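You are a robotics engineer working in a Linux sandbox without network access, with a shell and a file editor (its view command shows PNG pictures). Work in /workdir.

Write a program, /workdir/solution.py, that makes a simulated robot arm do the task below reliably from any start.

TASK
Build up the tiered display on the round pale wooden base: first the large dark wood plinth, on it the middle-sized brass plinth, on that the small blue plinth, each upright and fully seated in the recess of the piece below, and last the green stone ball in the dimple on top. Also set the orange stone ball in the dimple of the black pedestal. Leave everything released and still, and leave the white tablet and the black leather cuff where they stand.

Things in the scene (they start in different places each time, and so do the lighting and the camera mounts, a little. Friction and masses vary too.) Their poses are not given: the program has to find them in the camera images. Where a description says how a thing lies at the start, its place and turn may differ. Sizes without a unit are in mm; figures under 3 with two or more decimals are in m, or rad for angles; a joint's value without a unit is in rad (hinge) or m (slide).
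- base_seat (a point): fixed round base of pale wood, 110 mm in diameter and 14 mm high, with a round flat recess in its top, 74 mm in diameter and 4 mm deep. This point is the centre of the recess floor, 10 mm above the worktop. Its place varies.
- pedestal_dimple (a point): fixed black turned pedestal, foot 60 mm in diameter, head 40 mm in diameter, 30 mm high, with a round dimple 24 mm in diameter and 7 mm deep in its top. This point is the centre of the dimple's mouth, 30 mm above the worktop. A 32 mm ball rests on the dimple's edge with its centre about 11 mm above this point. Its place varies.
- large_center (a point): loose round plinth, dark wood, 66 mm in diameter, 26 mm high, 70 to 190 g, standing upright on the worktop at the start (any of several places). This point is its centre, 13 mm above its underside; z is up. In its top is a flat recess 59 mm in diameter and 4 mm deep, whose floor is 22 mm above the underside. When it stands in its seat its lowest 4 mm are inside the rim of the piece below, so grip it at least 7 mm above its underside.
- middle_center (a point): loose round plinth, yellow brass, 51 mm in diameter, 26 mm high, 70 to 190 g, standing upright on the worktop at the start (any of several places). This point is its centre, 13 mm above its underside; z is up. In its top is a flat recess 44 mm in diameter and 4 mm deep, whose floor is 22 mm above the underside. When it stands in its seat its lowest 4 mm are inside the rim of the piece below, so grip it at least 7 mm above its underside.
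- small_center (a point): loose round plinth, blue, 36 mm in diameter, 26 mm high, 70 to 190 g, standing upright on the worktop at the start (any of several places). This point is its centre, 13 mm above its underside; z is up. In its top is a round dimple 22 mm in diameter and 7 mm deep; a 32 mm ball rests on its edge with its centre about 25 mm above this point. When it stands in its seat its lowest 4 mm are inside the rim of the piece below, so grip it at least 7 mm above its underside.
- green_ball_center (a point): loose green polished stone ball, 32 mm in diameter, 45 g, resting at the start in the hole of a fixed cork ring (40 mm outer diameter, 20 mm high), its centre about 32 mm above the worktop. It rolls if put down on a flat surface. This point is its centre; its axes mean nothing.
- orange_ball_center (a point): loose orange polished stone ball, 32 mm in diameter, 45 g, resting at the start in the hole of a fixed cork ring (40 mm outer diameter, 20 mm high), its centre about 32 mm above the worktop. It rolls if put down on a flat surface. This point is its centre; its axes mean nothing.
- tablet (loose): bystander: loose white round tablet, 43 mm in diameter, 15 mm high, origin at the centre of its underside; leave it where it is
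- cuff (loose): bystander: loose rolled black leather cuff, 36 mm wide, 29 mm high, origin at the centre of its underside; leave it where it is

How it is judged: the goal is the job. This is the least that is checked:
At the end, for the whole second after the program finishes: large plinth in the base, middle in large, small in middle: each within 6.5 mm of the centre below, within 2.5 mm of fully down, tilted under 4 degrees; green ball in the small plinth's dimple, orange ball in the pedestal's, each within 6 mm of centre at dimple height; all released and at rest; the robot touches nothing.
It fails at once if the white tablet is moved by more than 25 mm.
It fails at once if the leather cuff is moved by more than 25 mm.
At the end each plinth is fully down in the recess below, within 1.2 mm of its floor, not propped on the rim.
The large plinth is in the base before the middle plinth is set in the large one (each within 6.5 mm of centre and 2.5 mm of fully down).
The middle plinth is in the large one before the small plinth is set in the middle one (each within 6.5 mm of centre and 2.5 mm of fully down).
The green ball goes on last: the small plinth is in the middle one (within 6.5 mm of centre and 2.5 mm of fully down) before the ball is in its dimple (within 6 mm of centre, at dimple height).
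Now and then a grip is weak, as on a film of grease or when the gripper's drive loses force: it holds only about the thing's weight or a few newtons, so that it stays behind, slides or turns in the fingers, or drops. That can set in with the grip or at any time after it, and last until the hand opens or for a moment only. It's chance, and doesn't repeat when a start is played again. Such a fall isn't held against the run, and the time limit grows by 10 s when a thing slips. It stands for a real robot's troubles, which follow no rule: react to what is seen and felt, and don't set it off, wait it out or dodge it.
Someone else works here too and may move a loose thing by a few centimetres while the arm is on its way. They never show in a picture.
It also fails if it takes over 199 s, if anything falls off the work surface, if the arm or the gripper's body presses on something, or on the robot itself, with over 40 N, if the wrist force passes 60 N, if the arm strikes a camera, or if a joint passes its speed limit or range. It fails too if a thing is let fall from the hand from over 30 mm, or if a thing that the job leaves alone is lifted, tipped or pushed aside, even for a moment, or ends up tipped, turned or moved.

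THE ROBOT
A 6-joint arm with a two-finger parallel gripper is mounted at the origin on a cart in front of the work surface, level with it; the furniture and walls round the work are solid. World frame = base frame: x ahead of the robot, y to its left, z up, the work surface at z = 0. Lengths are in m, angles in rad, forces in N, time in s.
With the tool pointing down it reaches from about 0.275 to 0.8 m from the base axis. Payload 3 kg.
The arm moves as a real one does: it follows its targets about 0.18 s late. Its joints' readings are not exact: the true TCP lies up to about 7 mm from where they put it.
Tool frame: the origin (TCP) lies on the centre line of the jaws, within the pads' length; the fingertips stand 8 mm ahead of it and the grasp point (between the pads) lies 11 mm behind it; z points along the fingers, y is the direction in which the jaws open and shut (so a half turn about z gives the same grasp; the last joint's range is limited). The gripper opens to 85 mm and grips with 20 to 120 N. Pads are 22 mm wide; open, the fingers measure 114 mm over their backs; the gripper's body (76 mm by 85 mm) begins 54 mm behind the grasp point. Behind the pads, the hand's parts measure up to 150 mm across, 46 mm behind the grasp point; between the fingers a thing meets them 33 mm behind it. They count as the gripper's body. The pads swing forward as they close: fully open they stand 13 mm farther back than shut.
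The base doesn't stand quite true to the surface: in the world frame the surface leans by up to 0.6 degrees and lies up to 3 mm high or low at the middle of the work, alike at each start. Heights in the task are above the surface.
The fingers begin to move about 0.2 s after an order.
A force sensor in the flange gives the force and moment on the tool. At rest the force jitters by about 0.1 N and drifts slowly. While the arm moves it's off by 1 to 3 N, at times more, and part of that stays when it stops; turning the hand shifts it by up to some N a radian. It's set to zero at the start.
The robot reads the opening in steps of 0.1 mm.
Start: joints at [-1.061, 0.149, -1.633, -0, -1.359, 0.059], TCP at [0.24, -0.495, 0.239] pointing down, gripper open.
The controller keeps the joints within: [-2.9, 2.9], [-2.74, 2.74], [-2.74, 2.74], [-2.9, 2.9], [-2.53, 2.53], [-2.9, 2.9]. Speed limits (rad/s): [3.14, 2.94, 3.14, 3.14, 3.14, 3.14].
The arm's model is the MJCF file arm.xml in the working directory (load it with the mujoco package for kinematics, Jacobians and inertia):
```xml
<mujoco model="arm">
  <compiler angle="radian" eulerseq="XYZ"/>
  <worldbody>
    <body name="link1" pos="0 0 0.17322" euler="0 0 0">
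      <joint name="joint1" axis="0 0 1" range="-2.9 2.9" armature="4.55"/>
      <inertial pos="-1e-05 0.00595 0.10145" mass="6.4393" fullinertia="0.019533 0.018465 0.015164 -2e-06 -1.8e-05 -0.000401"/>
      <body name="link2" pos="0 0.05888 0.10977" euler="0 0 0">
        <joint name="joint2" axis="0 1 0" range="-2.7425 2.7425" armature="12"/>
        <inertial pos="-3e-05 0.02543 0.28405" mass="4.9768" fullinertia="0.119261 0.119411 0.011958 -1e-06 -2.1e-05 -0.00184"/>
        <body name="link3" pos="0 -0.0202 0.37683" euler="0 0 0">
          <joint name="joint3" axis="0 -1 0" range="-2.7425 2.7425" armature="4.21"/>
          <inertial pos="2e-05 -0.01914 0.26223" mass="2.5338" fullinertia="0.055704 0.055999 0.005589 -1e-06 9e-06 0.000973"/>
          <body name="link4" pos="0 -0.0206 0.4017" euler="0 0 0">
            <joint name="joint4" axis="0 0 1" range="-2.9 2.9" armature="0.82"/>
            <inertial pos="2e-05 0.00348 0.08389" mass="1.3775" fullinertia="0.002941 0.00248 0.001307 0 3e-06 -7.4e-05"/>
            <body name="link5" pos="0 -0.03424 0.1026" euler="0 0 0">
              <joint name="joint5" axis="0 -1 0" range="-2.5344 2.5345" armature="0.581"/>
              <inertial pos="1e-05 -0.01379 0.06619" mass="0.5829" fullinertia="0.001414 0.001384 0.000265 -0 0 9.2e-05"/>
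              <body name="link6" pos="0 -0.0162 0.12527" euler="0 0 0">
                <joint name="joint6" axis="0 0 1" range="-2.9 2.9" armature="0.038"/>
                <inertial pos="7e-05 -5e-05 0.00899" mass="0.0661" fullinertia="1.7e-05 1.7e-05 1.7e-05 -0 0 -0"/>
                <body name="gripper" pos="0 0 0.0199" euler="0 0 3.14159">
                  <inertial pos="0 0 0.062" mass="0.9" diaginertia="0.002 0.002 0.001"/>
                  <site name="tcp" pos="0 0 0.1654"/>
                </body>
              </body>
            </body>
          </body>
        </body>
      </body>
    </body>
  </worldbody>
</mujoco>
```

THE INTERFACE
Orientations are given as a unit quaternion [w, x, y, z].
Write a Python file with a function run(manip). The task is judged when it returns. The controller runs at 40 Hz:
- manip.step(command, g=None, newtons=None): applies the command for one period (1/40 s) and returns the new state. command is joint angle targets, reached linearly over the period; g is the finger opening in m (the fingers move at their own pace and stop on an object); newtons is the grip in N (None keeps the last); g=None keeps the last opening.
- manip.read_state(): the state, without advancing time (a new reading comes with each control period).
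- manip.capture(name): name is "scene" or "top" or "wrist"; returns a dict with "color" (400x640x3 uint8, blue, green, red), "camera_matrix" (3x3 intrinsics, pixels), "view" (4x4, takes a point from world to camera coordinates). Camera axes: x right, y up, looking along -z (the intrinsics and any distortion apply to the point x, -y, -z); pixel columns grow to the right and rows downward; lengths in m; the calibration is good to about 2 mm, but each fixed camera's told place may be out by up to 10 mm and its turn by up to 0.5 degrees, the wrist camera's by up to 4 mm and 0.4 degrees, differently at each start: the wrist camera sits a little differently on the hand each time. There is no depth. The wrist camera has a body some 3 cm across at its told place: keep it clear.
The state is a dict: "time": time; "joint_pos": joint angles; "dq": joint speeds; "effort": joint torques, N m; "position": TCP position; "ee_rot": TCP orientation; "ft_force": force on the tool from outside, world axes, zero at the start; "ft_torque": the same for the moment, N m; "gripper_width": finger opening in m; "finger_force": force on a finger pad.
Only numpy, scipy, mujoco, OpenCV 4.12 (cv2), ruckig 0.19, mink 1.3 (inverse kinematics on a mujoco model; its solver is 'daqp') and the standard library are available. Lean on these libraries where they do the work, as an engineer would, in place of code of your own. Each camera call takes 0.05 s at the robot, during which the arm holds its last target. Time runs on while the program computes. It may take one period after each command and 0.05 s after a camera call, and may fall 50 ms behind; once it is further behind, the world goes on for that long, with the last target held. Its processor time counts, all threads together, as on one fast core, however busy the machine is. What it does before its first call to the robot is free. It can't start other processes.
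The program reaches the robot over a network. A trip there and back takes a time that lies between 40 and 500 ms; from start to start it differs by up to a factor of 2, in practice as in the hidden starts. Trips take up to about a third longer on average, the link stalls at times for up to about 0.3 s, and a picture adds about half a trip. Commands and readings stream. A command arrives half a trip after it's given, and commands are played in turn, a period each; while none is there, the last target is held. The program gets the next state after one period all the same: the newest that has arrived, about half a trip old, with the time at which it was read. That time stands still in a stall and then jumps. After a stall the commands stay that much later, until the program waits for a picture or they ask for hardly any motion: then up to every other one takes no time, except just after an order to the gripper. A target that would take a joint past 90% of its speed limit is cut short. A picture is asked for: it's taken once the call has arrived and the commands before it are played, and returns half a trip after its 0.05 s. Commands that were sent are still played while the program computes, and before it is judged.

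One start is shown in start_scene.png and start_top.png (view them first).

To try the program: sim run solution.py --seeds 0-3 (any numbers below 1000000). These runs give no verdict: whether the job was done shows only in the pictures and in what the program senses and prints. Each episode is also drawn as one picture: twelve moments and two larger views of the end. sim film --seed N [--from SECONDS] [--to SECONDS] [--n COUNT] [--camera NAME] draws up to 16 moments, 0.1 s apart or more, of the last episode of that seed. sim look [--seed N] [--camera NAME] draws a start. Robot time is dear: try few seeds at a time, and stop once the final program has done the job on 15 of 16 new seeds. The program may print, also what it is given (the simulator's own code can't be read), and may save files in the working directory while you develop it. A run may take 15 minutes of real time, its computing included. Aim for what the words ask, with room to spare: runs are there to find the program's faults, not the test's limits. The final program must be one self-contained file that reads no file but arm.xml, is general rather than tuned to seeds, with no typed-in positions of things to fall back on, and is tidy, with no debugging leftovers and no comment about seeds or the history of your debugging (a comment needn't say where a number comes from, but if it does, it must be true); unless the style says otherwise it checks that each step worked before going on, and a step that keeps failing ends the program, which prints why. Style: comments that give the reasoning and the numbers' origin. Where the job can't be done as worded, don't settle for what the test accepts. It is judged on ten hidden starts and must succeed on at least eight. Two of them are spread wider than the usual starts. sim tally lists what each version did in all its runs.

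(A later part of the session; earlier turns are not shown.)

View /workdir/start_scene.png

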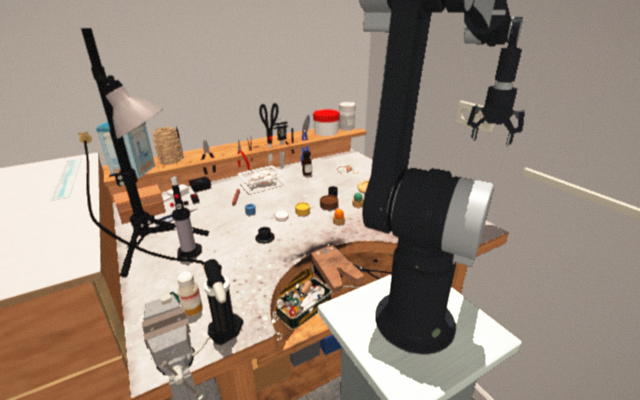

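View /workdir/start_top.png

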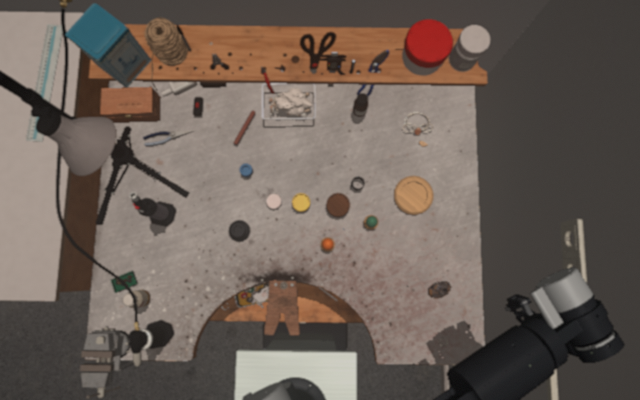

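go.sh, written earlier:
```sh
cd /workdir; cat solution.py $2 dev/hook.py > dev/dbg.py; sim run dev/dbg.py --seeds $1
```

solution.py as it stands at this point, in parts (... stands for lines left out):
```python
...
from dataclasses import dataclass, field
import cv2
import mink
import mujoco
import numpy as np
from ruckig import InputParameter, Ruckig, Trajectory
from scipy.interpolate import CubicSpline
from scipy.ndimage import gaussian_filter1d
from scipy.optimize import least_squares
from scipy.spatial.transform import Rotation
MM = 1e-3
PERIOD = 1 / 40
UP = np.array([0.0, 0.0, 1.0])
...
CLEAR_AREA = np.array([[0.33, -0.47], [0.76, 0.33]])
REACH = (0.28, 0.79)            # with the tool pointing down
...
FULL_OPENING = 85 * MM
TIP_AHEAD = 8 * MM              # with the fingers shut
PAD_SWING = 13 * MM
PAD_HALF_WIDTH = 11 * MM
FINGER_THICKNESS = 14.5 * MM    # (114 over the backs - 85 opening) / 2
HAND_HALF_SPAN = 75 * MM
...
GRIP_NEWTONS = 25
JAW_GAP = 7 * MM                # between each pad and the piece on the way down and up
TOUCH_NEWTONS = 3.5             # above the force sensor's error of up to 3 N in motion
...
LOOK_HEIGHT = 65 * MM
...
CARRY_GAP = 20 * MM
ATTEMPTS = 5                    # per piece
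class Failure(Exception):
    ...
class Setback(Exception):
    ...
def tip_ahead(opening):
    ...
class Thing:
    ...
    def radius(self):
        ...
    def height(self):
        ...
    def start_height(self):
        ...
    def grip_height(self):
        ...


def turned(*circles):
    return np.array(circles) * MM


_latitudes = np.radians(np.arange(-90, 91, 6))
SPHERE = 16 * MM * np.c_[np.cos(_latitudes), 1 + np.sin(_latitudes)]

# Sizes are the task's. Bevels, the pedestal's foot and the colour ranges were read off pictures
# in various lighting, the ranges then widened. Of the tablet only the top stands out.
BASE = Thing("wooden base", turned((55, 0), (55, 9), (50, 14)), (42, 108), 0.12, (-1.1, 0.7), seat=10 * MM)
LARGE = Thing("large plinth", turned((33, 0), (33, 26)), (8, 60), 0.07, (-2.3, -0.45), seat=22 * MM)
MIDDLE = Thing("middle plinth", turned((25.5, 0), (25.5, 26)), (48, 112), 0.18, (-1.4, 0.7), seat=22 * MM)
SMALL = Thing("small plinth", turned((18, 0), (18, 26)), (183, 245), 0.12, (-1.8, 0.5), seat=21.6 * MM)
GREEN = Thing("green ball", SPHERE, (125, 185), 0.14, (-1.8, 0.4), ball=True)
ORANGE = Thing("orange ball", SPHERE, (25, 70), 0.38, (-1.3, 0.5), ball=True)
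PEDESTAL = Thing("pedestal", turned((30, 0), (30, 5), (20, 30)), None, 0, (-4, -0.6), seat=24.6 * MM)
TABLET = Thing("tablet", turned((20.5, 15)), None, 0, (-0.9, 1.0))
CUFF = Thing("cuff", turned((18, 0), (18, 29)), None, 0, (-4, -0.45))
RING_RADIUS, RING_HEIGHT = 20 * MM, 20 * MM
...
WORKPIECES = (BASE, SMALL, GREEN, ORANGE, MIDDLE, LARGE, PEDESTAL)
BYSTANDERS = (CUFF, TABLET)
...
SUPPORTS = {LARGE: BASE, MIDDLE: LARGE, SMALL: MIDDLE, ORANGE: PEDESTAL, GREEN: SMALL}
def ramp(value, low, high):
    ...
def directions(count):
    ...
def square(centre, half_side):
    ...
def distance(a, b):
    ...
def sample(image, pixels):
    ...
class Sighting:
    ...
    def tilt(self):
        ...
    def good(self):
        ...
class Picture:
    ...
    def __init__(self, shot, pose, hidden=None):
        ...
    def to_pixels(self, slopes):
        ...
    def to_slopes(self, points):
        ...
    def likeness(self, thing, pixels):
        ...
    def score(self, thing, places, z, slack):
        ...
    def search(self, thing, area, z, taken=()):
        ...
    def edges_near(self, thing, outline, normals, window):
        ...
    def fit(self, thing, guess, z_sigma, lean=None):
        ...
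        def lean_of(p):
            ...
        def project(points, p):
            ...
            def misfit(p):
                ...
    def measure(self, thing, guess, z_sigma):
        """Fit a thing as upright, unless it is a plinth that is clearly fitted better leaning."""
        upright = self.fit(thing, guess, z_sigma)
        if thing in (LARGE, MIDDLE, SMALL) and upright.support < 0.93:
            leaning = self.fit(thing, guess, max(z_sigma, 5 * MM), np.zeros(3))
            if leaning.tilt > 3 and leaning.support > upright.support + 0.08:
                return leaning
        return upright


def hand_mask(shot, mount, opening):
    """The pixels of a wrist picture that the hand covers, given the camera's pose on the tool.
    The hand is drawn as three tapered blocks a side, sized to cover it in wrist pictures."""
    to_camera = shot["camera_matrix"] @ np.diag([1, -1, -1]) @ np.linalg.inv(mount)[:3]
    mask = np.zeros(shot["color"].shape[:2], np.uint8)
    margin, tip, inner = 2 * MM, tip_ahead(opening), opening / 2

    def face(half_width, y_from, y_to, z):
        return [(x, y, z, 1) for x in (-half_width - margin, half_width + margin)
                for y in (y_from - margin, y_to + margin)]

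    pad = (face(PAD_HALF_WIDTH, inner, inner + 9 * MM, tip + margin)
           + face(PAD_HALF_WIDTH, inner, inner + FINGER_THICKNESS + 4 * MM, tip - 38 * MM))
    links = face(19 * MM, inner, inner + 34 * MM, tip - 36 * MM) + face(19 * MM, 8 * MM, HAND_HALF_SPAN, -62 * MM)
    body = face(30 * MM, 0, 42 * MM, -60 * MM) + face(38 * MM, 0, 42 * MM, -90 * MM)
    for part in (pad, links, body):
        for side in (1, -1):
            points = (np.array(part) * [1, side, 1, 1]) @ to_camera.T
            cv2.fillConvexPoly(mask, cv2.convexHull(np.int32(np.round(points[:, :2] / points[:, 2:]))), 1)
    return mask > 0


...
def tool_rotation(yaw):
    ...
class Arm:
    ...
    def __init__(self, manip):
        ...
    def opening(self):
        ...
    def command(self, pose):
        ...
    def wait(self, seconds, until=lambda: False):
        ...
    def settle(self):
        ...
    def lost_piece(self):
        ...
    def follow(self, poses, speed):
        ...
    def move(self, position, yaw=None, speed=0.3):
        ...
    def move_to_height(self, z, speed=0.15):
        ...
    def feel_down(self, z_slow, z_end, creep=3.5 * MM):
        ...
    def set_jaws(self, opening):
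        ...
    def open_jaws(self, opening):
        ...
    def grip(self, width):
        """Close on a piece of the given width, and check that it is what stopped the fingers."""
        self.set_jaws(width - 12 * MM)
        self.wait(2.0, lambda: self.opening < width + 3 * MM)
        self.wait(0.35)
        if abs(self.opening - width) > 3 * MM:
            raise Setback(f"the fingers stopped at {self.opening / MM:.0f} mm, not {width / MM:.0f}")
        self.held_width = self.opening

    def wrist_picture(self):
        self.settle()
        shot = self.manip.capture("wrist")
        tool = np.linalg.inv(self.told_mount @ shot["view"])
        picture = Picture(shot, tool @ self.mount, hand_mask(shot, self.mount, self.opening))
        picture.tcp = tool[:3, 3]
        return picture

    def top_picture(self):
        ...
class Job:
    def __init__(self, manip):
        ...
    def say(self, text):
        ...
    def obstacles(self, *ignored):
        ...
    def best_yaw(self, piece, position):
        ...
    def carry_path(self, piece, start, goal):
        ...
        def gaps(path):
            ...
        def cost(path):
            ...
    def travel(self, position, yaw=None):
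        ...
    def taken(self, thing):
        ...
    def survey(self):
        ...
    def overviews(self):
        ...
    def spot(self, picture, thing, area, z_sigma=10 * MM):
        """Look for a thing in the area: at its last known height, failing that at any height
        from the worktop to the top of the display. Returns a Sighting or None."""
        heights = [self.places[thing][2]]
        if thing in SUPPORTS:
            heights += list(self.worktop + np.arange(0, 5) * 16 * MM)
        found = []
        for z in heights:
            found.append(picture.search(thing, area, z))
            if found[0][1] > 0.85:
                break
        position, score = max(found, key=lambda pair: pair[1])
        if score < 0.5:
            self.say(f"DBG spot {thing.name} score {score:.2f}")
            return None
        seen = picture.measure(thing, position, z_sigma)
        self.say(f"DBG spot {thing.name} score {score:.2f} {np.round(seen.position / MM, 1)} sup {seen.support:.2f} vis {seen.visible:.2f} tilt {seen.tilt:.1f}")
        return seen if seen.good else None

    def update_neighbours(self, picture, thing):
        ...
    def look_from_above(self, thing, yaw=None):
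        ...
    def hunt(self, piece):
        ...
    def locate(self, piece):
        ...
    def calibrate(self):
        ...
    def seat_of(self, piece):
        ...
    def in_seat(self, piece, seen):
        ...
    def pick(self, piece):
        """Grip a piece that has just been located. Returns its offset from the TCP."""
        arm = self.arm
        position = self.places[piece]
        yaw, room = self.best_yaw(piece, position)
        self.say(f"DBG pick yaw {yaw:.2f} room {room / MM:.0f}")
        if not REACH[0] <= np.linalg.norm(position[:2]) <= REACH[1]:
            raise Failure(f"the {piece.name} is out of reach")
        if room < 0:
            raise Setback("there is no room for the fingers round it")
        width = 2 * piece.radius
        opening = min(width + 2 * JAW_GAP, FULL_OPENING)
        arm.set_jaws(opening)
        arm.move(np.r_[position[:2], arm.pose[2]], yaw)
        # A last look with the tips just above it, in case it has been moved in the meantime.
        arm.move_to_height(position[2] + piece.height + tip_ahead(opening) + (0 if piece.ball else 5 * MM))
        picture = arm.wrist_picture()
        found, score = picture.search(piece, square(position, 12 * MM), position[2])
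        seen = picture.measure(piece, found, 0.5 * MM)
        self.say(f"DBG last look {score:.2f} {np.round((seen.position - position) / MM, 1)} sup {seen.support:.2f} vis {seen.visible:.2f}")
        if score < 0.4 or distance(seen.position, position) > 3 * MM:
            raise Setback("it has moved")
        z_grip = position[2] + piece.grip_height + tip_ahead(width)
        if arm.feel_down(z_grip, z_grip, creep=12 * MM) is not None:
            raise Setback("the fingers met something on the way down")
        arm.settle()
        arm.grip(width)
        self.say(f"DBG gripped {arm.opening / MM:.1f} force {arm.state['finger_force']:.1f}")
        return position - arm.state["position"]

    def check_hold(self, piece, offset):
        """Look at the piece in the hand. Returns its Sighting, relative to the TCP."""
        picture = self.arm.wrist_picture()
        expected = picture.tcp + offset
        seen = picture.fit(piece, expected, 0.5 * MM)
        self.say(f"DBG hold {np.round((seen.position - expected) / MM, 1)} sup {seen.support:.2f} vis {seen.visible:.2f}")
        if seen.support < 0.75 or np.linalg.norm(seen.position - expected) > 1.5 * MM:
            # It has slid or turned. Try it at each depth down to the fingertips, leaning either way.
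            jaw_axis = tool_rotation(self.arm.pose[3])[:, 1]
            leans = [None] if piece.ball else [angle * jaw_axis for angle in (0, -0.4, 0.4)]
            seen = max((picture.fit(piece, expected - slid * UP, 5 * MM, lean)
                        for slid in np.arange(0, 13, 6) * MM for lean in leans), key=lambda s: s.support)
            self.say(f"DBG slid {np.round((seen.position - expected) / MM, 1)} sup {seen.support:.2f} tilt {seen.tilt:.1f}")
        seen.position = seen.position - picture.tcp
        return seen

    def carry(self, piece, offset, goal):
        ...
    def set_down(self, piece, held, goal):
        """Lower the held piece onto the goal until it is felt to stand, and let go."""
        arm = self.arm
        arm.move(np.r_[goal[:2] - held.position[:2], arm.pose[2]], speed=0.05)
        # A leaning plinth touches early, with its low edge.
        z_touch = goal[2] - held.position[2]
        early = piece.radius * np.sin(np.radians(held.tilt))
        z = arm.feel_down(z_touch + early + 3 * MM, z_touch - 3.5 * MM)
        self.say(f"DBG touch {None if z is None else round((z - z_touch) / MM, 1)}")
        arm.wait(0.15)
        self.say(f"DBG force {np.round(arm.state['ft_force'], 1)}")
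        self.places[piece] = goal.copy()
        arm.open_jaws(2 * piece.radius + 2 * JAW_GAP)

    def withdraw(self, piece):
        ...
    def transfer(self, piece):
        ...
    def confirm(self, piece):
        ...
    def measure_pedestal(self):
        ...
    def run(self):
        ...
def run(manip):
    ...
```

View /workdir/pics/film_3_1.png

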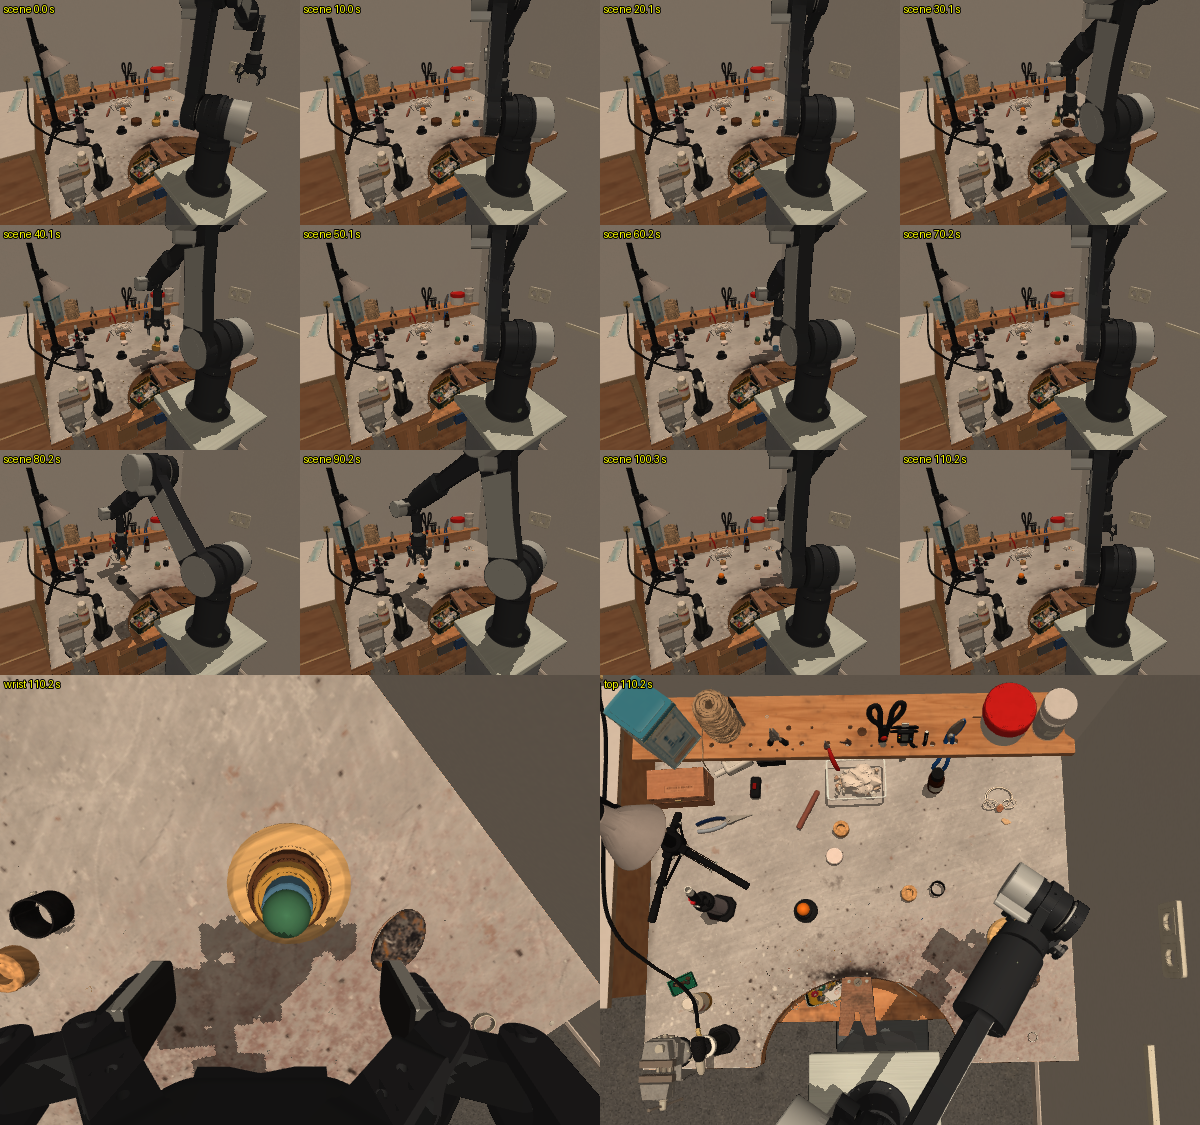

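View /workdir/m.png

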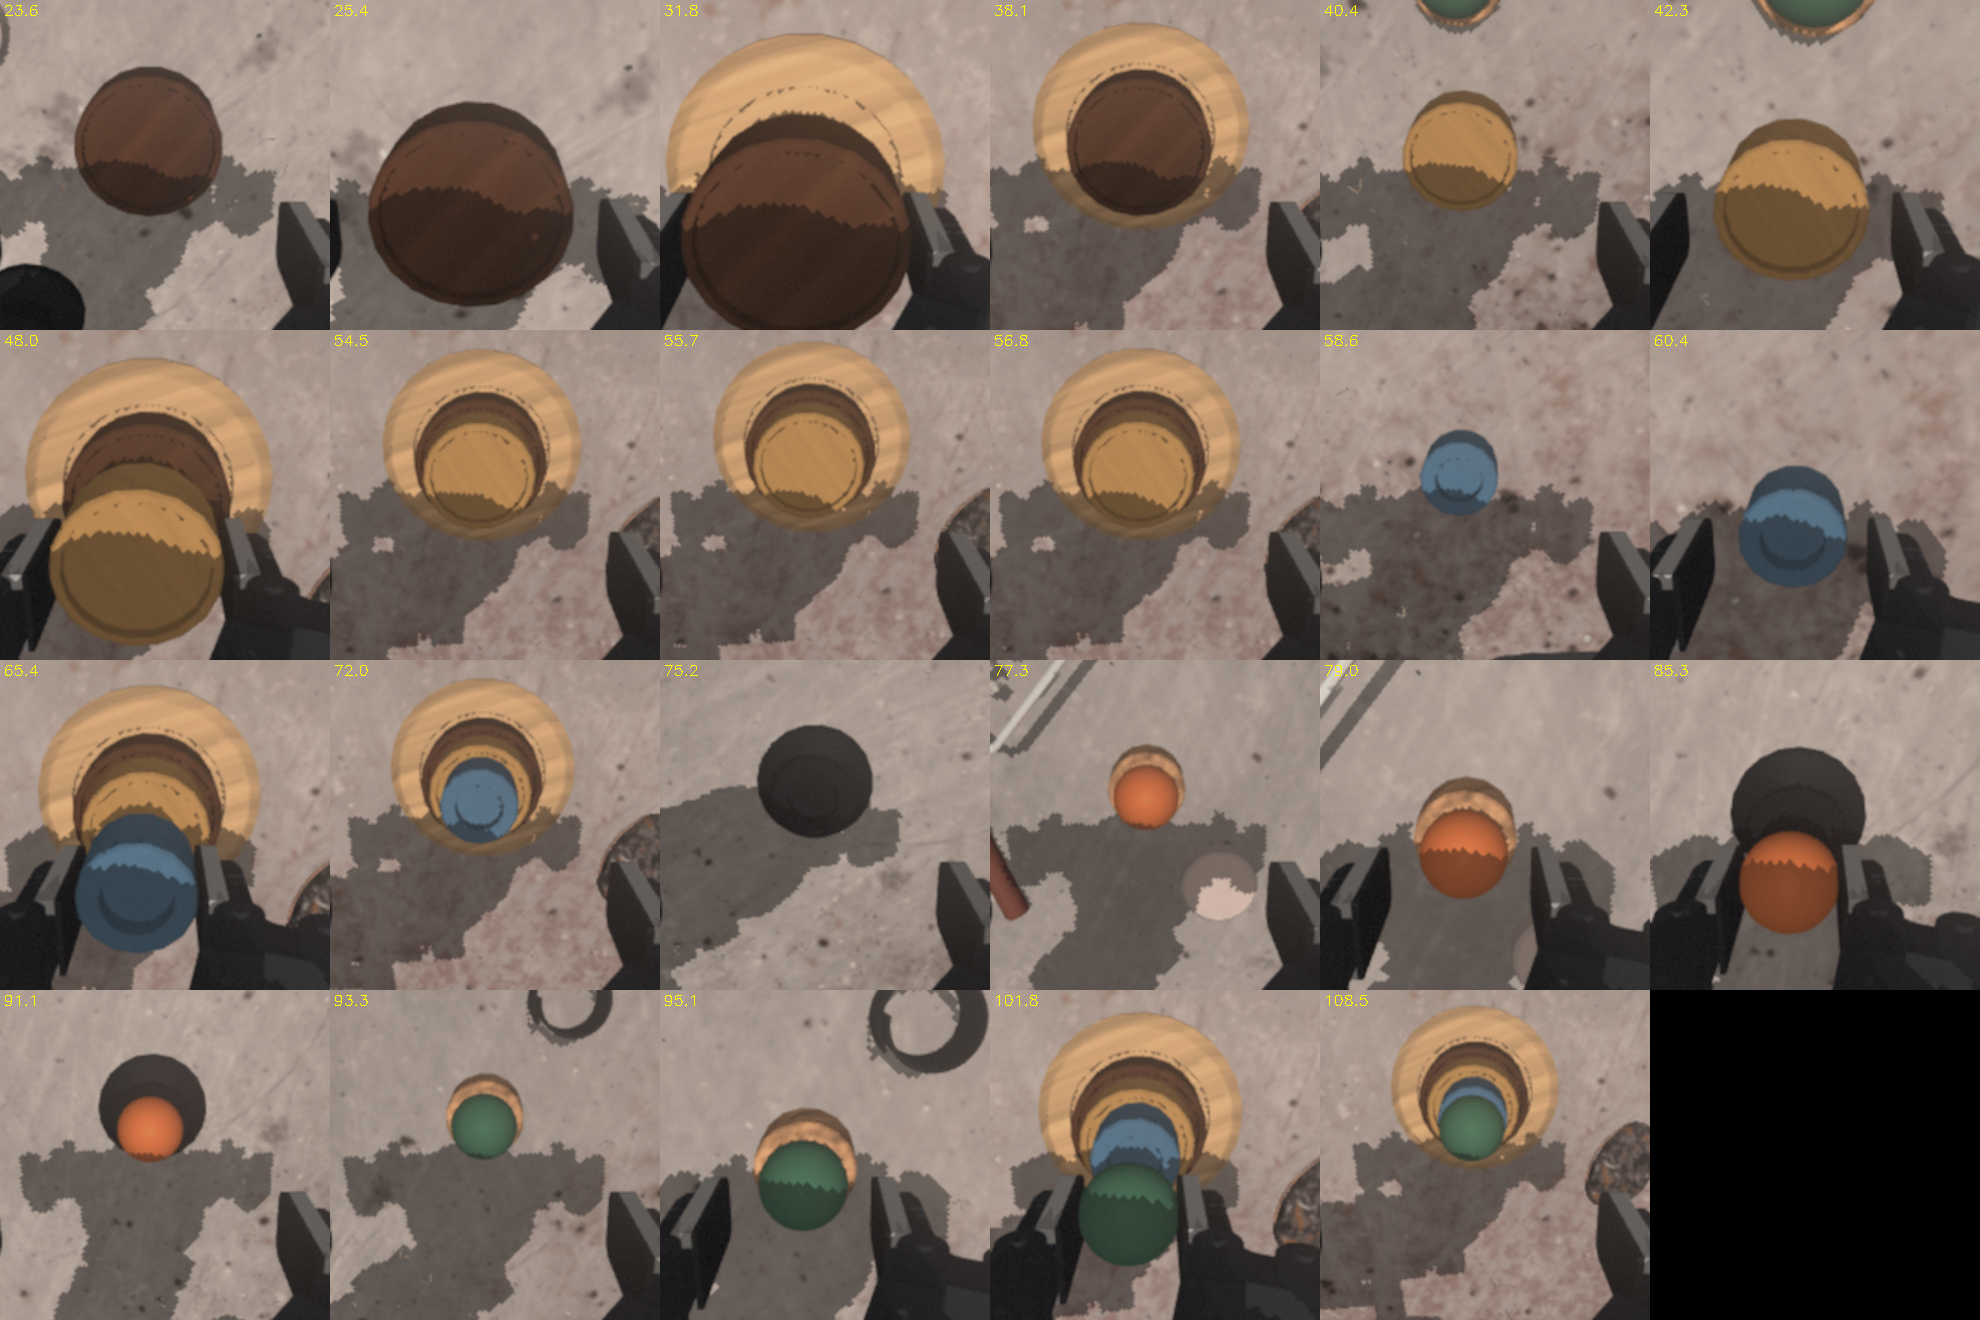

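```bash
cd /workdir; python - <<'E'
s=open('solution.py').read()
a=s.index("    pad = (face(");b=s.index("    for part in (pad")
s=s[:a]+'''    pad = (face(PAD_HALF_WIDTH, inner, inner + 8 * MM, tip + margin)
           + face(PAD_HALF_WIDTH, inner, inner + 10 * MM, tip - 38 * MM))
    links = (face(14 * MM, inner + 2 * MM, inner + 30 * MM, tip - 42 * MM)
             + face(14 * MM, 10 * MM, HAND_HALF_SPAN, -85 * MM))
    body = face(14 * MM, 0, 30 * MM, -76 * MM) + face(38 * MM, 0, 42 * MM, -112 * MM)
'''+s[b:]
open('solution.py','w').write(s)
E
cat > dev/t3.py <<'E'
import sys;sys.path.insert(0,'.')
from solution import *
import pickle
r=pickle.load(open('data/rec_affae1.pkl','rb'));ims=[]
s=r['pics'][0][2];T=np.eye(4);T[:3,:3]=Rotation.from_quat(s['ee_rot'],scalar_first=True).as_matrix();T[:3,3]=s['position']
M=np.linalg.inv(r['pics'][0][1]['view']@T);M[:3,3]+=[.0028,.0033,-.0003]
for n,c,s in r['pics']:
    if any(abs(s['time']-t)<.06 for t in (23.6,31.8,42.3,65.4,79,101.8)):
        im=(255*(c['color']/255)**.6).astype('u1');m=hand_mask(c,M,s['gripper_width'])
        cv2.drawContours(im,cv2.findContours(m.astype('u1'),cv2.RETR_LIST,1)[0],-1,(0,255,0),1);ims.append(im)
cv2.imwrite('m.png',np.vstack([np.hstack(ims[i:i+2]) for i in (0,2,4)]))
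E
python dev/t3.py
```

View /workdir/m.png

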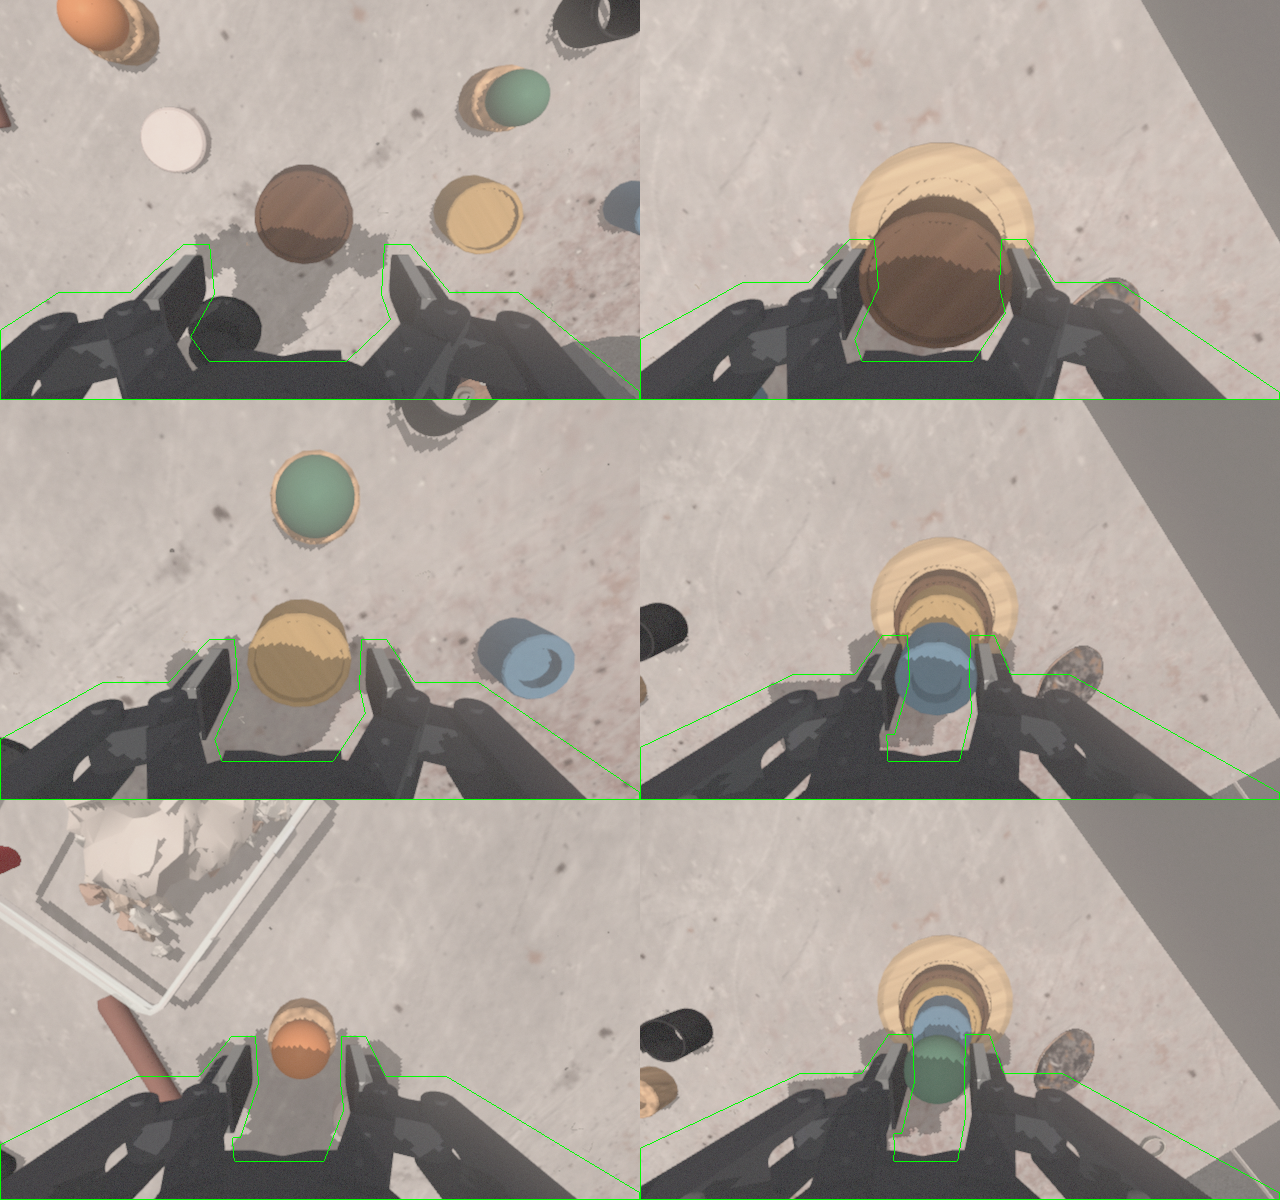

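```bash
cd /workdir; python - <<'E'
s=open('solution.py').read()
def rep(a,b):
    global s
    assert s.count(a)==1,(a,s.count(a)); s=s.replace(a,b)
rep("face(14 * MM, 0, 30 * MM, -76 * MM) + face(38 * MM, 0, 42 * MM, -112 * MM)","face(14 * MM, 0, 30 * MM, -72 * MM) + face(38 * MM, 0, 42 * MM, -108 * MM)")
rep('''    def wrist_picture(self):
''','''    def wrist_picture(self, between_jaws=False):
        """Taken at rest. What is between the jaws stands in front of them, so none of it is hidden."""
''')
rep('''        picture.tcp = tool[:3, 3]
''','''        picture.tcp = tool[:3, 3]
        if between_jaws:
            picture.visible[:] = 1
''')
rep('''        picture = arm.wrist_picture()
        found, score''','''        picture = arm.wrist_picture(between_jaws=True)
        found, score''')
rep('''        picture = self.arm.wrist_picture()
        expected''','''        picture = self.arm.wrist_picture(between_jaws=True)
        expected''')
rep("LARGE = Thing(\"large plinth\", turned((33, 0), (33, 26))","LARGE = Thing(\"large plinth\", turned((32.7, 0), (32.7, 26))")
rep("turned((25.5, 0), (25.5, 26))","turned((25.2, 0), (25.2, 26))")
rep("turned((18, 0), (18, 26))","turned((17.7, 0), (17.7, 26))")
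rep("SPHERE = 16 * MM * np.c_[np.cos(_latitudes), 1 + np.sin(_latitudes)]","SPHERE = np.c_[15.9 * np.cos(_latitudes), 16 + 15.9 * np.sin(_latitudes)] * MM")
rep('''        seen = picture.measure(thing, position, z_sigma)
''','''        seen = picture.measure(thing, position, z_sigma)
        if distance(position, self.places[thing]) < 6 * MM and seen.support < 0.93:
            seen = max(seen, picture.measure(thing, self.places[thing], z_sigma), key=lambda s: s.support)
''')
rep("if leaning.tilt > 3 and leaning.support > upright.support + 0.08:","if leaning.tilt > 3 and leaning.support > max(upright.support + 0.08, 0.75):")
rep("z_touch + early + 3 * MM, z_touch - 3.5 * MM","z_touch + early + 2.5 * MM, z_touch - 4.5 * MM")
rep("if abs(self.opening - width) > 3 * MM:","if abs(self.opening - width) > 4 * MM:")
open('solution.py','w').write(s)
E
sh dev/go.sh 5,6,20,23
```

```text
seed 5: ran (100.47 s, 0.56 s of it while the program computed)
  peaks (forces smoothed over 0.04 s; joint_speed as a share of its limit): {'wrist_N': 19.98, 'joint_speed': 0.56}
  printed:
       6.6 s  DBG cuff [([583.0, -138.0], 0.74), ([583.0, -136.0], 0.77), ([584.0, -136.0], 0.78)]
       6.6 s  DBG tablet [([519.0, 66.0], 0.77), ([520.0, 69.0], 0.89), ([521.0, 72.0], 1.0)]
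      10.1 s  DBG spot wooden base score 1.00 [ 532.4 -382.9   -5.3] sup 1.00 vis 1.00 tilt 0.0
      11.8 s  DBG spot wooden base score 1.00 [ 533.9 -384.7   -5.6] sup 1.00 vis 1.00 tilt 0.0
      13.6 s  DBG spot wooden base score 1.00 [ 532.8 -386.7   -5.4] sup 1.00 vis 1.00 tilt 0.0
      18.0 s  wrist camera corrected by [-1.9 -0.6 -2.9] mm
      18.0 s  DBG misfit 0.03 base [ 532.  -384.9   -2.5]
      20.9 s  DBG spot large plinth score 1.00 [ 655.1 -257.4   -2. ] sup 0.99 vis 1.00 tilt 0.0
      20.9 s  DBG pick yaw -0.82 room 25
      22.5 s  DBG last look 1.00 [-0.1  0.2  0.7] sup 0.98 vis 1.00
      24.4 s  DBG gripped 66.0 force 22.5
      26.9 s  DBG hold [0.  0.3 0.3] sup 0.83 vis 1.00
      29.8 s  DBG touch 0.5
      29.9 s  DBG force [-2.3  0.5  7.7]
      32.4 s  DBG spot large plinth score 1.00 [ 531.9 -385.7    7.7] sup 0.98 vis 1.00 tilt 0.0
      32.4 s  the large plinth is in place, 0.9 mm off centre
      34.5 s  DBG spot middle plinth score 1.00 [503.5 -81.2  -3.2] sup 0.97 vis 1.00 tilt 0.0
      34.5 s  DBG neighbour green ball moved [-3. 10.  0.]
      34.5 s  DBG pick yaw -1.16 room 25
      36.1 s  DBG last look 1.00 [-0.1 -0.1  1. ] sup 0.92 vis 1.00
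      38.3 s  DBG gripped 50.0 force 25.6
      42.0 s  DBG hold [ 0.3 -0.   1.4] sup 0.87 vis 1.00
      44.7 s  DBG touch 0.4
      44.9 s  DBG force [-1.8  0.   6.7]
      47.4 s  DBG spot middle plinth score 1.00 [ 532.  -386.3   29.7] sup 0.94 vis 1.00 tilt 0.0
      47.4 s  the middle plinth is in place, 0.6 mm off centre
      49.7 s  DBG spot small plinth score 1.00 [690.1 -37.8  -2.9] sup 1.00 vis 1.00 tilt 0.0
      49.7 s  DBG pick yaw -0.75 room 25
      51.3 s  DBG last look 1.00 [-0.2  0.1  0.4] sup 0.97 vis 1.00
      53.3 s  DBG gripped 35.2 force 25.5
      57.1 s  DBG hold [-0.1  0.5  0.7] sup 0.83 vis 1.00
      60.4 s  DBG touch -1.0
      60.6 s  DBG force [-2.6  0.2  8.1]
      63.1 s  DBG spot small plinth score 1.00 [ 532.6 -387.2   50.6] sup 0.99 vis 1.00 tilt 0.0
      63.1 s  the small plinth is in place, 1.1 mm off centre
      66.3 s  DBG spot pedestal score 1.00 [519.9 208.4  -3.7] sup 1.00 vis 1.00 tilt 0.0
      68.2 s  DBG spot orange ball score 1.00 [700.   68.9  13. ] sup 0.98 vis 1.00 tilt 0.0
      68.2 s  DBG orange ball moved [-9.  5. 20.]
      69.2 s  DBG spot orange ball score 1.00 [699.9  69.3  11.9] sup 0.98 vis 1.00 tilt 0.0
      69.2 s  DBG pick yaw -0.85 room 25
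      70.7 s  DBG last look 1.00 [ 0.3 -0.5  2.4] sup 0.96 vis 1.00
      72.8 s  DBG gripped 30.3 force 24.6
      76.3 s  DBG hold [ 0.8 -0.7  3.7] sup 1.00 vis 1.00
      76.3 s  DBG slid [ 0.8 -0.7  3.8] sup 1.00 tilt 0.0
      78.7 s  DBG touch 3.0
      78.8 s  DBG force [-1.2 -4.   7.2]
      81.5 s  DBG spot orange ball score 1.00 [520.2 208.5  22.2] sup 1.00 vis 1.00 tilt 0.0
      81.5 s  the orange ball is in place, 0.3 mm off centre
      84.0 s  DBG spot green ball score 1.00 [524.2  -5.2  12.7] sup 1.00 vis 1.00 tilt 0.0
      84.0 s  DBG pick yaw -0.66 room 25
      85.7 s  DBG last look 1.00 [-0.2  0.2  0.6] sup 1.00 vis 1.00
      87.9 s  DBG gripped 30.1 force 25.2
      92.9 s  DBG hold [-0.2  0.3  1.1] sup 1.00 vis 1.00
      95.9 s  DBG touch 0.3
      96.0 s  DBG force [-1.8  0.9  7.2]
      98.9 s  DBG spot green ball score 1.00 [ 532.6 -388.2   73.1] sup 0.90 vis 1.00 tilt 0.0
      98.9 s  the green ball is in place, 1.0 mm off centre
      98.9 s  done
    REC affae1
seed 6: ran (108.07 s, 0.42 s of it while the program computed)
  peaks (forces smoothed over 0.04 s; joint_speed as a share of its limit): {'wrist_N': 21.23, 'joint_speed': 0.56}
  printed:
       7.0 s  DBG cuff [([520.0, -84.0], 0.65), ([520.0, -85.0], 0.77), ([523.0, -86.0], 0.75)]
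       7.0 s  DBG tablet [([575.0, 27.0], 0.8), ([577.0, 26.0], 1.0), ([578.0, 26.0], 1.0)]
       9.8 s  DBG spot wooden base score 1.00 [508.3 128.4  -0.7] sup 0.99 vis 1.00 tilt 0.0
      11.6 s  DBG spot wooden base score 1.00 [506.8 127.5  -0.6] sup 1.00 vis 1.00 tilt 0.0
      13.6 s  DBG spot wooden base score 1.00 [507.1 125.9  -0.8] sup 1.00 vis 1.00 tilt 0.0
      19.6 s  wrist camera corrected by [ 1.3 -0.5  1.6] mm
      19.6 s  DBG misfit 0.05 base [508.1 127.   -2.3]
      23.1 s  DBG spot large plinth score 1.00 [699.1  50.7  -1.5] sup 1.00 vis 1.00 tilt 0.0
      23.1 s  DBG pick yaw 0.77 room 25
      24.9 s  DBG last look 1.00 [-0.1  0.1  0.6] sup 0.99 vis 1.00
      27.0 s  DBG gripped 65.0 force 28.6
      29.9 s  DBG hold [ 0.4 -0.1  1. ] sup 0.95 vis 1.00
      32.8 s  DBG touch 0.9
      32.9 s  DBG force [-7.4 -3.  12.8]
      35.4 s  DBG spot large plinth score 1.00 [508.1 127.2   8.2] sup 0.98 vis 1.00 tilt 0.0
      35.4 s  the large plinth is in place, 0.2 mm off centre
      38.0 s  DBG spot middle plinth score 1.00 [ 449.2 -143.5   -3.1] sup 1.00 vis 1.00 tilt 0.0
      38.0 s  DBG pick yaw -0.16 room 25
      39.8 s  DBG last look 1.00 [-0.  -0.1  0.6] sup 0.98 vis 1.00
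      42.0 s  DBG gripped 49.9 force 24.9
      45.7 s  DBG hold [ 0.2 -0.1  1. ] sup 0.93 vis 1.00
      48.8 s  DBG touch 0.5
      48.9 s  DBG force [-5.6  0.4 11.4]
      51.8 s  DBG spot middle plinth score 1.00 [508.7 127.1  29.9] sup 1.00 vis 1.00 tilt 0.0
      51.8 s  the middle plinth is in place, 0.6 mm off centre
      54.6 s  DBG spot small plinth score 1.00 [ 649.6 -269.    -3.4] sup 1.00 vis 1.00 tilt 0.0
      54.6 s  DBG pick yaw -0.39 room 25
      56.3 s  DBG last look 1.00 [-0.2  0.1  0.4] sup 0.95 vis 1.00
      58.4 s  DBG gripped 35.5 force 25.0
      62.7 s  DBG hold [-0.  -0.   1.2] sup 0.87 vis 1.00
      65.8 s  DBG touch -0.6
      66.0 s  DBG force [-5.5 -0.3 10.6]
      68.8 s  DBG spot small plinth score 1.00 [509.3 127.   50.7] sup 1.00 vis 1.00 tilt 0.0
      68.8 s  the small plinth is in place, 0.6 mm off centre
      71.9 s  DBG spot pedestal score 1.00 [ 563.4 -384.6   -3.5] sup 1.00 vis 1.00 tilt 0.0
      74.4 s  DBG spot orange ball score 1.00 [506.7  17.8  11.5] sup 1.00 vis 1.00 tilt 0.0
      74.4 s  DBG pick yaw -0.11 room 25
      76.2 s  DBG last look 1.00 [ 0.4 -0.5  2.1] sup 1.00 vis 1.00
      78.4 s  DBG gripped 30.3 force 24.6
      84.0 s  DBG hold [ 0.9 -0.8  3.4] sup 0.99 vis 1.00
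      84.0 s  DBG slid [ 1.  -0.8  3.5] sup 0.99 tilt 0.0
      86.4 s  DBG touch 3.2
      86.6 s  DBG force [-1.4 -0.2  6. ]
      89.2 s  DBG spot orange ball score 1.00 [ 563.8 -385.3   23.5] sup 1.00 vis 1.00 tilt 0.0
      89.2 s  the orange ball is in place, 0.9 mm off centre
      91.5 s  DBG spot green ball score 1.00 [593.5 -92.7  12.7] sup 1.00 vis 1.00 tilt 0.0
      91.5 s  DBG pick yaw -0.35 room 25
      93.5 s  DBG last look 1.00 [ 0.2 -0.2  1.6] sup 1.00 vis 1.00
      95.7 s  DBG gripped 30.1 force 25.2
     100.2 s  DBG hold [ 0.2 -0.2  1.7] sup 0.96 vis 1.00
     100.2 s  DBG slid [ 0.3 -0.2  1.8] sup 0.97 tilt 0.0
     103.4 s  DBG touch 0.6
     103.6 s  DBG force [-4.6 -1.1  8.6]
     106.4 s  DBG spot green ball score 1.00 [509.6 127.3  73.3] sup 0.99 vis 1.00 tilt 0.0
     106.4 s  the green ball is in place, 0.5 mm off centre
     106.4 s  done
    REC affae1
seed 20: ran (15.27 s, 0.47 s of it while the program computed)
  peaks (forces smoothed over 0.04 s; joint_speed as a share of its limit): {'wrist_N': 1.33, 'joint_speed': 0.56}; upsets: ['large was moved 26 mm at 4.4 s']
  printed:
       6.7 s  DBG cuff [([557.0, -150.0], 0.69), ([558.0, -150.0], 0.89), ([560.0, -150.0], 0.72)]
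       6.7 s  DBG tablet [([537.0, 24.0], 0.93), ([539.0, 24.0], 0.98), ([540.0, 24.0], 0.98)]
      10.2 s  DBG spot wooden base score 0.75 [ 459.3 -406.9  -14.8] sup 0.58 vis 1.00 tilt 0.0
      12.0 s  DBG spot wooden base score 0.71 [ 456.3 -401.4  -11.2] sup 0.62 vis 1.00 tilt 0.0
      13.8 s  DBG spot wooden base score 0.71 [ 458.6 -396.9   -7.7] sup 0.58 vis 1.00 tilt 0.0
      13.8 s  stopped: the wrist camera can't make out the wooden base
    REC affae1
seed 23: ran (104.71 s, 0.57 s of it while the program computed)
  peaks (forces smoothed over 0.04 s; joint_speed as a share of its limit): {'wrist_N': 13.78, 'joint_speed': 0.55}; upsets: ['large was moved 27 mm at 8.2 s']
  printed:
       6.8 s  DBG cuff [([574.0, -142.0], 0.63), ([576.0, -143.0], 0.83), ([577.0, -146.0], 0.8)]
       6.8 s  DBG tablet [([448.0, -32.0], 0.84), ([448.0, -31.0], 0.93), ([449.0, -32.0], 0.65)]
       9.5 s  DBG spot wooden base score 1.00 [ 4.688e+02  1.963e+02 -4.000e-01] sup 1.00 vis 1.00 tilt 0.0
      11.3 s  DBG spot wooden base score 1.00 [466.5 195.4  -0.5] sup 1.00 vis 1.00 tilt 0.0
      13.1 s  DBG spot wooden base score 1.00 [466.6 192.9  -0.6] sup 1.00 vis 1.00 tilt 0.0
      19.0 s  wrist camera corrected by [ 2.2 -0.2  2.1] mm
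      19.0 s  DBG misfit 0.01 base [468.3 194.2  -2.6]
      22.5 s  DBG spot large plinth score 1.00 [725.5  76.6  -1.3] sup 1.00 vis 1.00 tilt 0.0
      22.5 s  DBG large plinth moved [22. 18. -0.]
      23.6 s  DBG spot large plinth score 1.00 [725.3  76.2  -1.6] sup 1.00 vis 1.00 tilt 0.0
      23.6 s  DBG pick yaw 0.85 room 25
      25.1 s  DBG last look 1.00 [-0.3  0.3  0.7] sup 0.97 vis 1.00
      27.1 s  DBG gripped 64.8 force 28.5
      30.4 s  DBG hold [-0.2  0.2  0.9] sup 0.93 vis 1.00
      33.3 s  DBG touch 0.5
      33.4 s  DBG force [-7.4  3.4 11.8]
      35.9 s  DBG spot large plinth score 1.00 [468.2 194.2   7.6] sup 0.98 vis 1.00 tilt 0.0
      35.9 s  the large plinth is in place, 0.0 mm off centre
      37.7 s  DBG spot middle plinth score 1.00 [546.1  30.3  -2.5] sup 1.00 vis 1.00 tilt 0.0
      37.7 s  DBG pick yaw -0.39 room 25
      39.5 s  DBG last look 1.00 [-0.1  0.   0.5] sup 0.99 vis 1.00
      41.8 s  DBG gripped 50.3 force 25.3
      44.5 s  DBG hold [0.4 0.2 1.1] sup 0.92 vis 1.00
      47.4 s  DBG touch 0.6
      47.6 s  DBG force [-4.   3.5 11.3]
      50.2 s  DBG spot middle plinth score 0.98 [468.4 194.4  29.3] sup 0.96 vis 1.00 tilt 0.0
      50.2 s  the middle plinth is in place, 0.2 mm off centre
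      53.2 s  DBG spot small plinth score 1.00 [ 461.1 -320.6   -4.7] sup 1.00 vis 1.00 tilt 0.0
      53.2 s  DBG neighbour pedestal moved [ 3. 13.  0.]
      53.2 s  DBG pick yaw -1.31 room 25
      55.0 s  DBG last look 1.00 [-0.1 -0.2  0.8] sup 0.99 vis 1.00
      57.1 s  DBG gripped 34.7 force 25.4
      61.8 s  DBG hold [ 0.5 -0.   1.3] sup 0.93 vis 1.00
      65.8 s  DBG touch None
      65.9 s  DBG force [-0.3 -1.1  4.7]
      68.7 s  DBG spot small plinth score 1.00 [468.5 194.4  50.7] sup 1.00 vis 1.00 tilt 0.0
      68.7 s  the small plinth is in place, 0.1 mm off centre
      71.3 s  DBG spot pedestal score 1.00 [ 486.1 -239.4   -3.4] sup 0.98 vis 1.00 tilt 0.0
      73.0 s  DBG spot orange ball score 1.00 [575.6 -60.   13.5] sup 0.98 vis 1.00 tilt 0.0
      73.0 s  DBG pick yaw -1.20 room 25
      74.5 s  DBG last look 1.00 [ 0.1 -0.3  1.1] sup 0.97 vis 1.00
      76.7 s  DBG gripped 30.1 force 24.6
      80.2 s  DBG hold [ 0.5 -0.6  1.8] sup 0.96 vis 1.00
      80.2 s  DBG slid [ 0.6 -0.7  1.9] sup 0.97 tilt 0.0
      82.6 s  DBG touch 2.9
      82.8 s  DBG force [-0.9 -2.3  7.7]
      85.4 s  DBG spot orange ball score 1.00 [ 486.3 -240.5   24.4] sup 1.00 vis 1.00 tilt 0.0
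      85.4 s  the orange ball is in place, 1.1 mm off centre
      87.0 s  DBG spot green ball score 1.00 [ 570.4 -232.2   13. ] sup 1.00 vis 1.00 tilt 0.0
      87.0 s  DBG pick yaw -0.59 room 25
      88.9 s  DBG last look 1.00 [0.1 0.1 0.9] sup 1.00 vis 1.00
      91.0 s  DBG gripped 30.1 force 25.2
      97.2 s  DBG hold [0.2 0.3 1.2] sup 1.00 vis 1.00
     100.1 s  DBG touch 0.5
     100.3 s  DBG force [-5.4  2.9  8. ]
     103.1 s  DBG spot green ball score 1.00 [468.5 194.4  73. ] sup 0.97 vis 1.00 tilt 0.0
     103.1 s  the green ball is in place, 0.1 mm off centre
     103.1 s  done
    REC affae1
seed 5 drawn, picture: /workdir/pics/film_7_5.png
seed 6 drawn, picture: /workdir/pics/film_7_6.png
seed 20 drawn, picture: /workdir/pics/film_7_20.png
seed 23 drawn, picture: /workdir/pics/film_7_23.png
4 run
```

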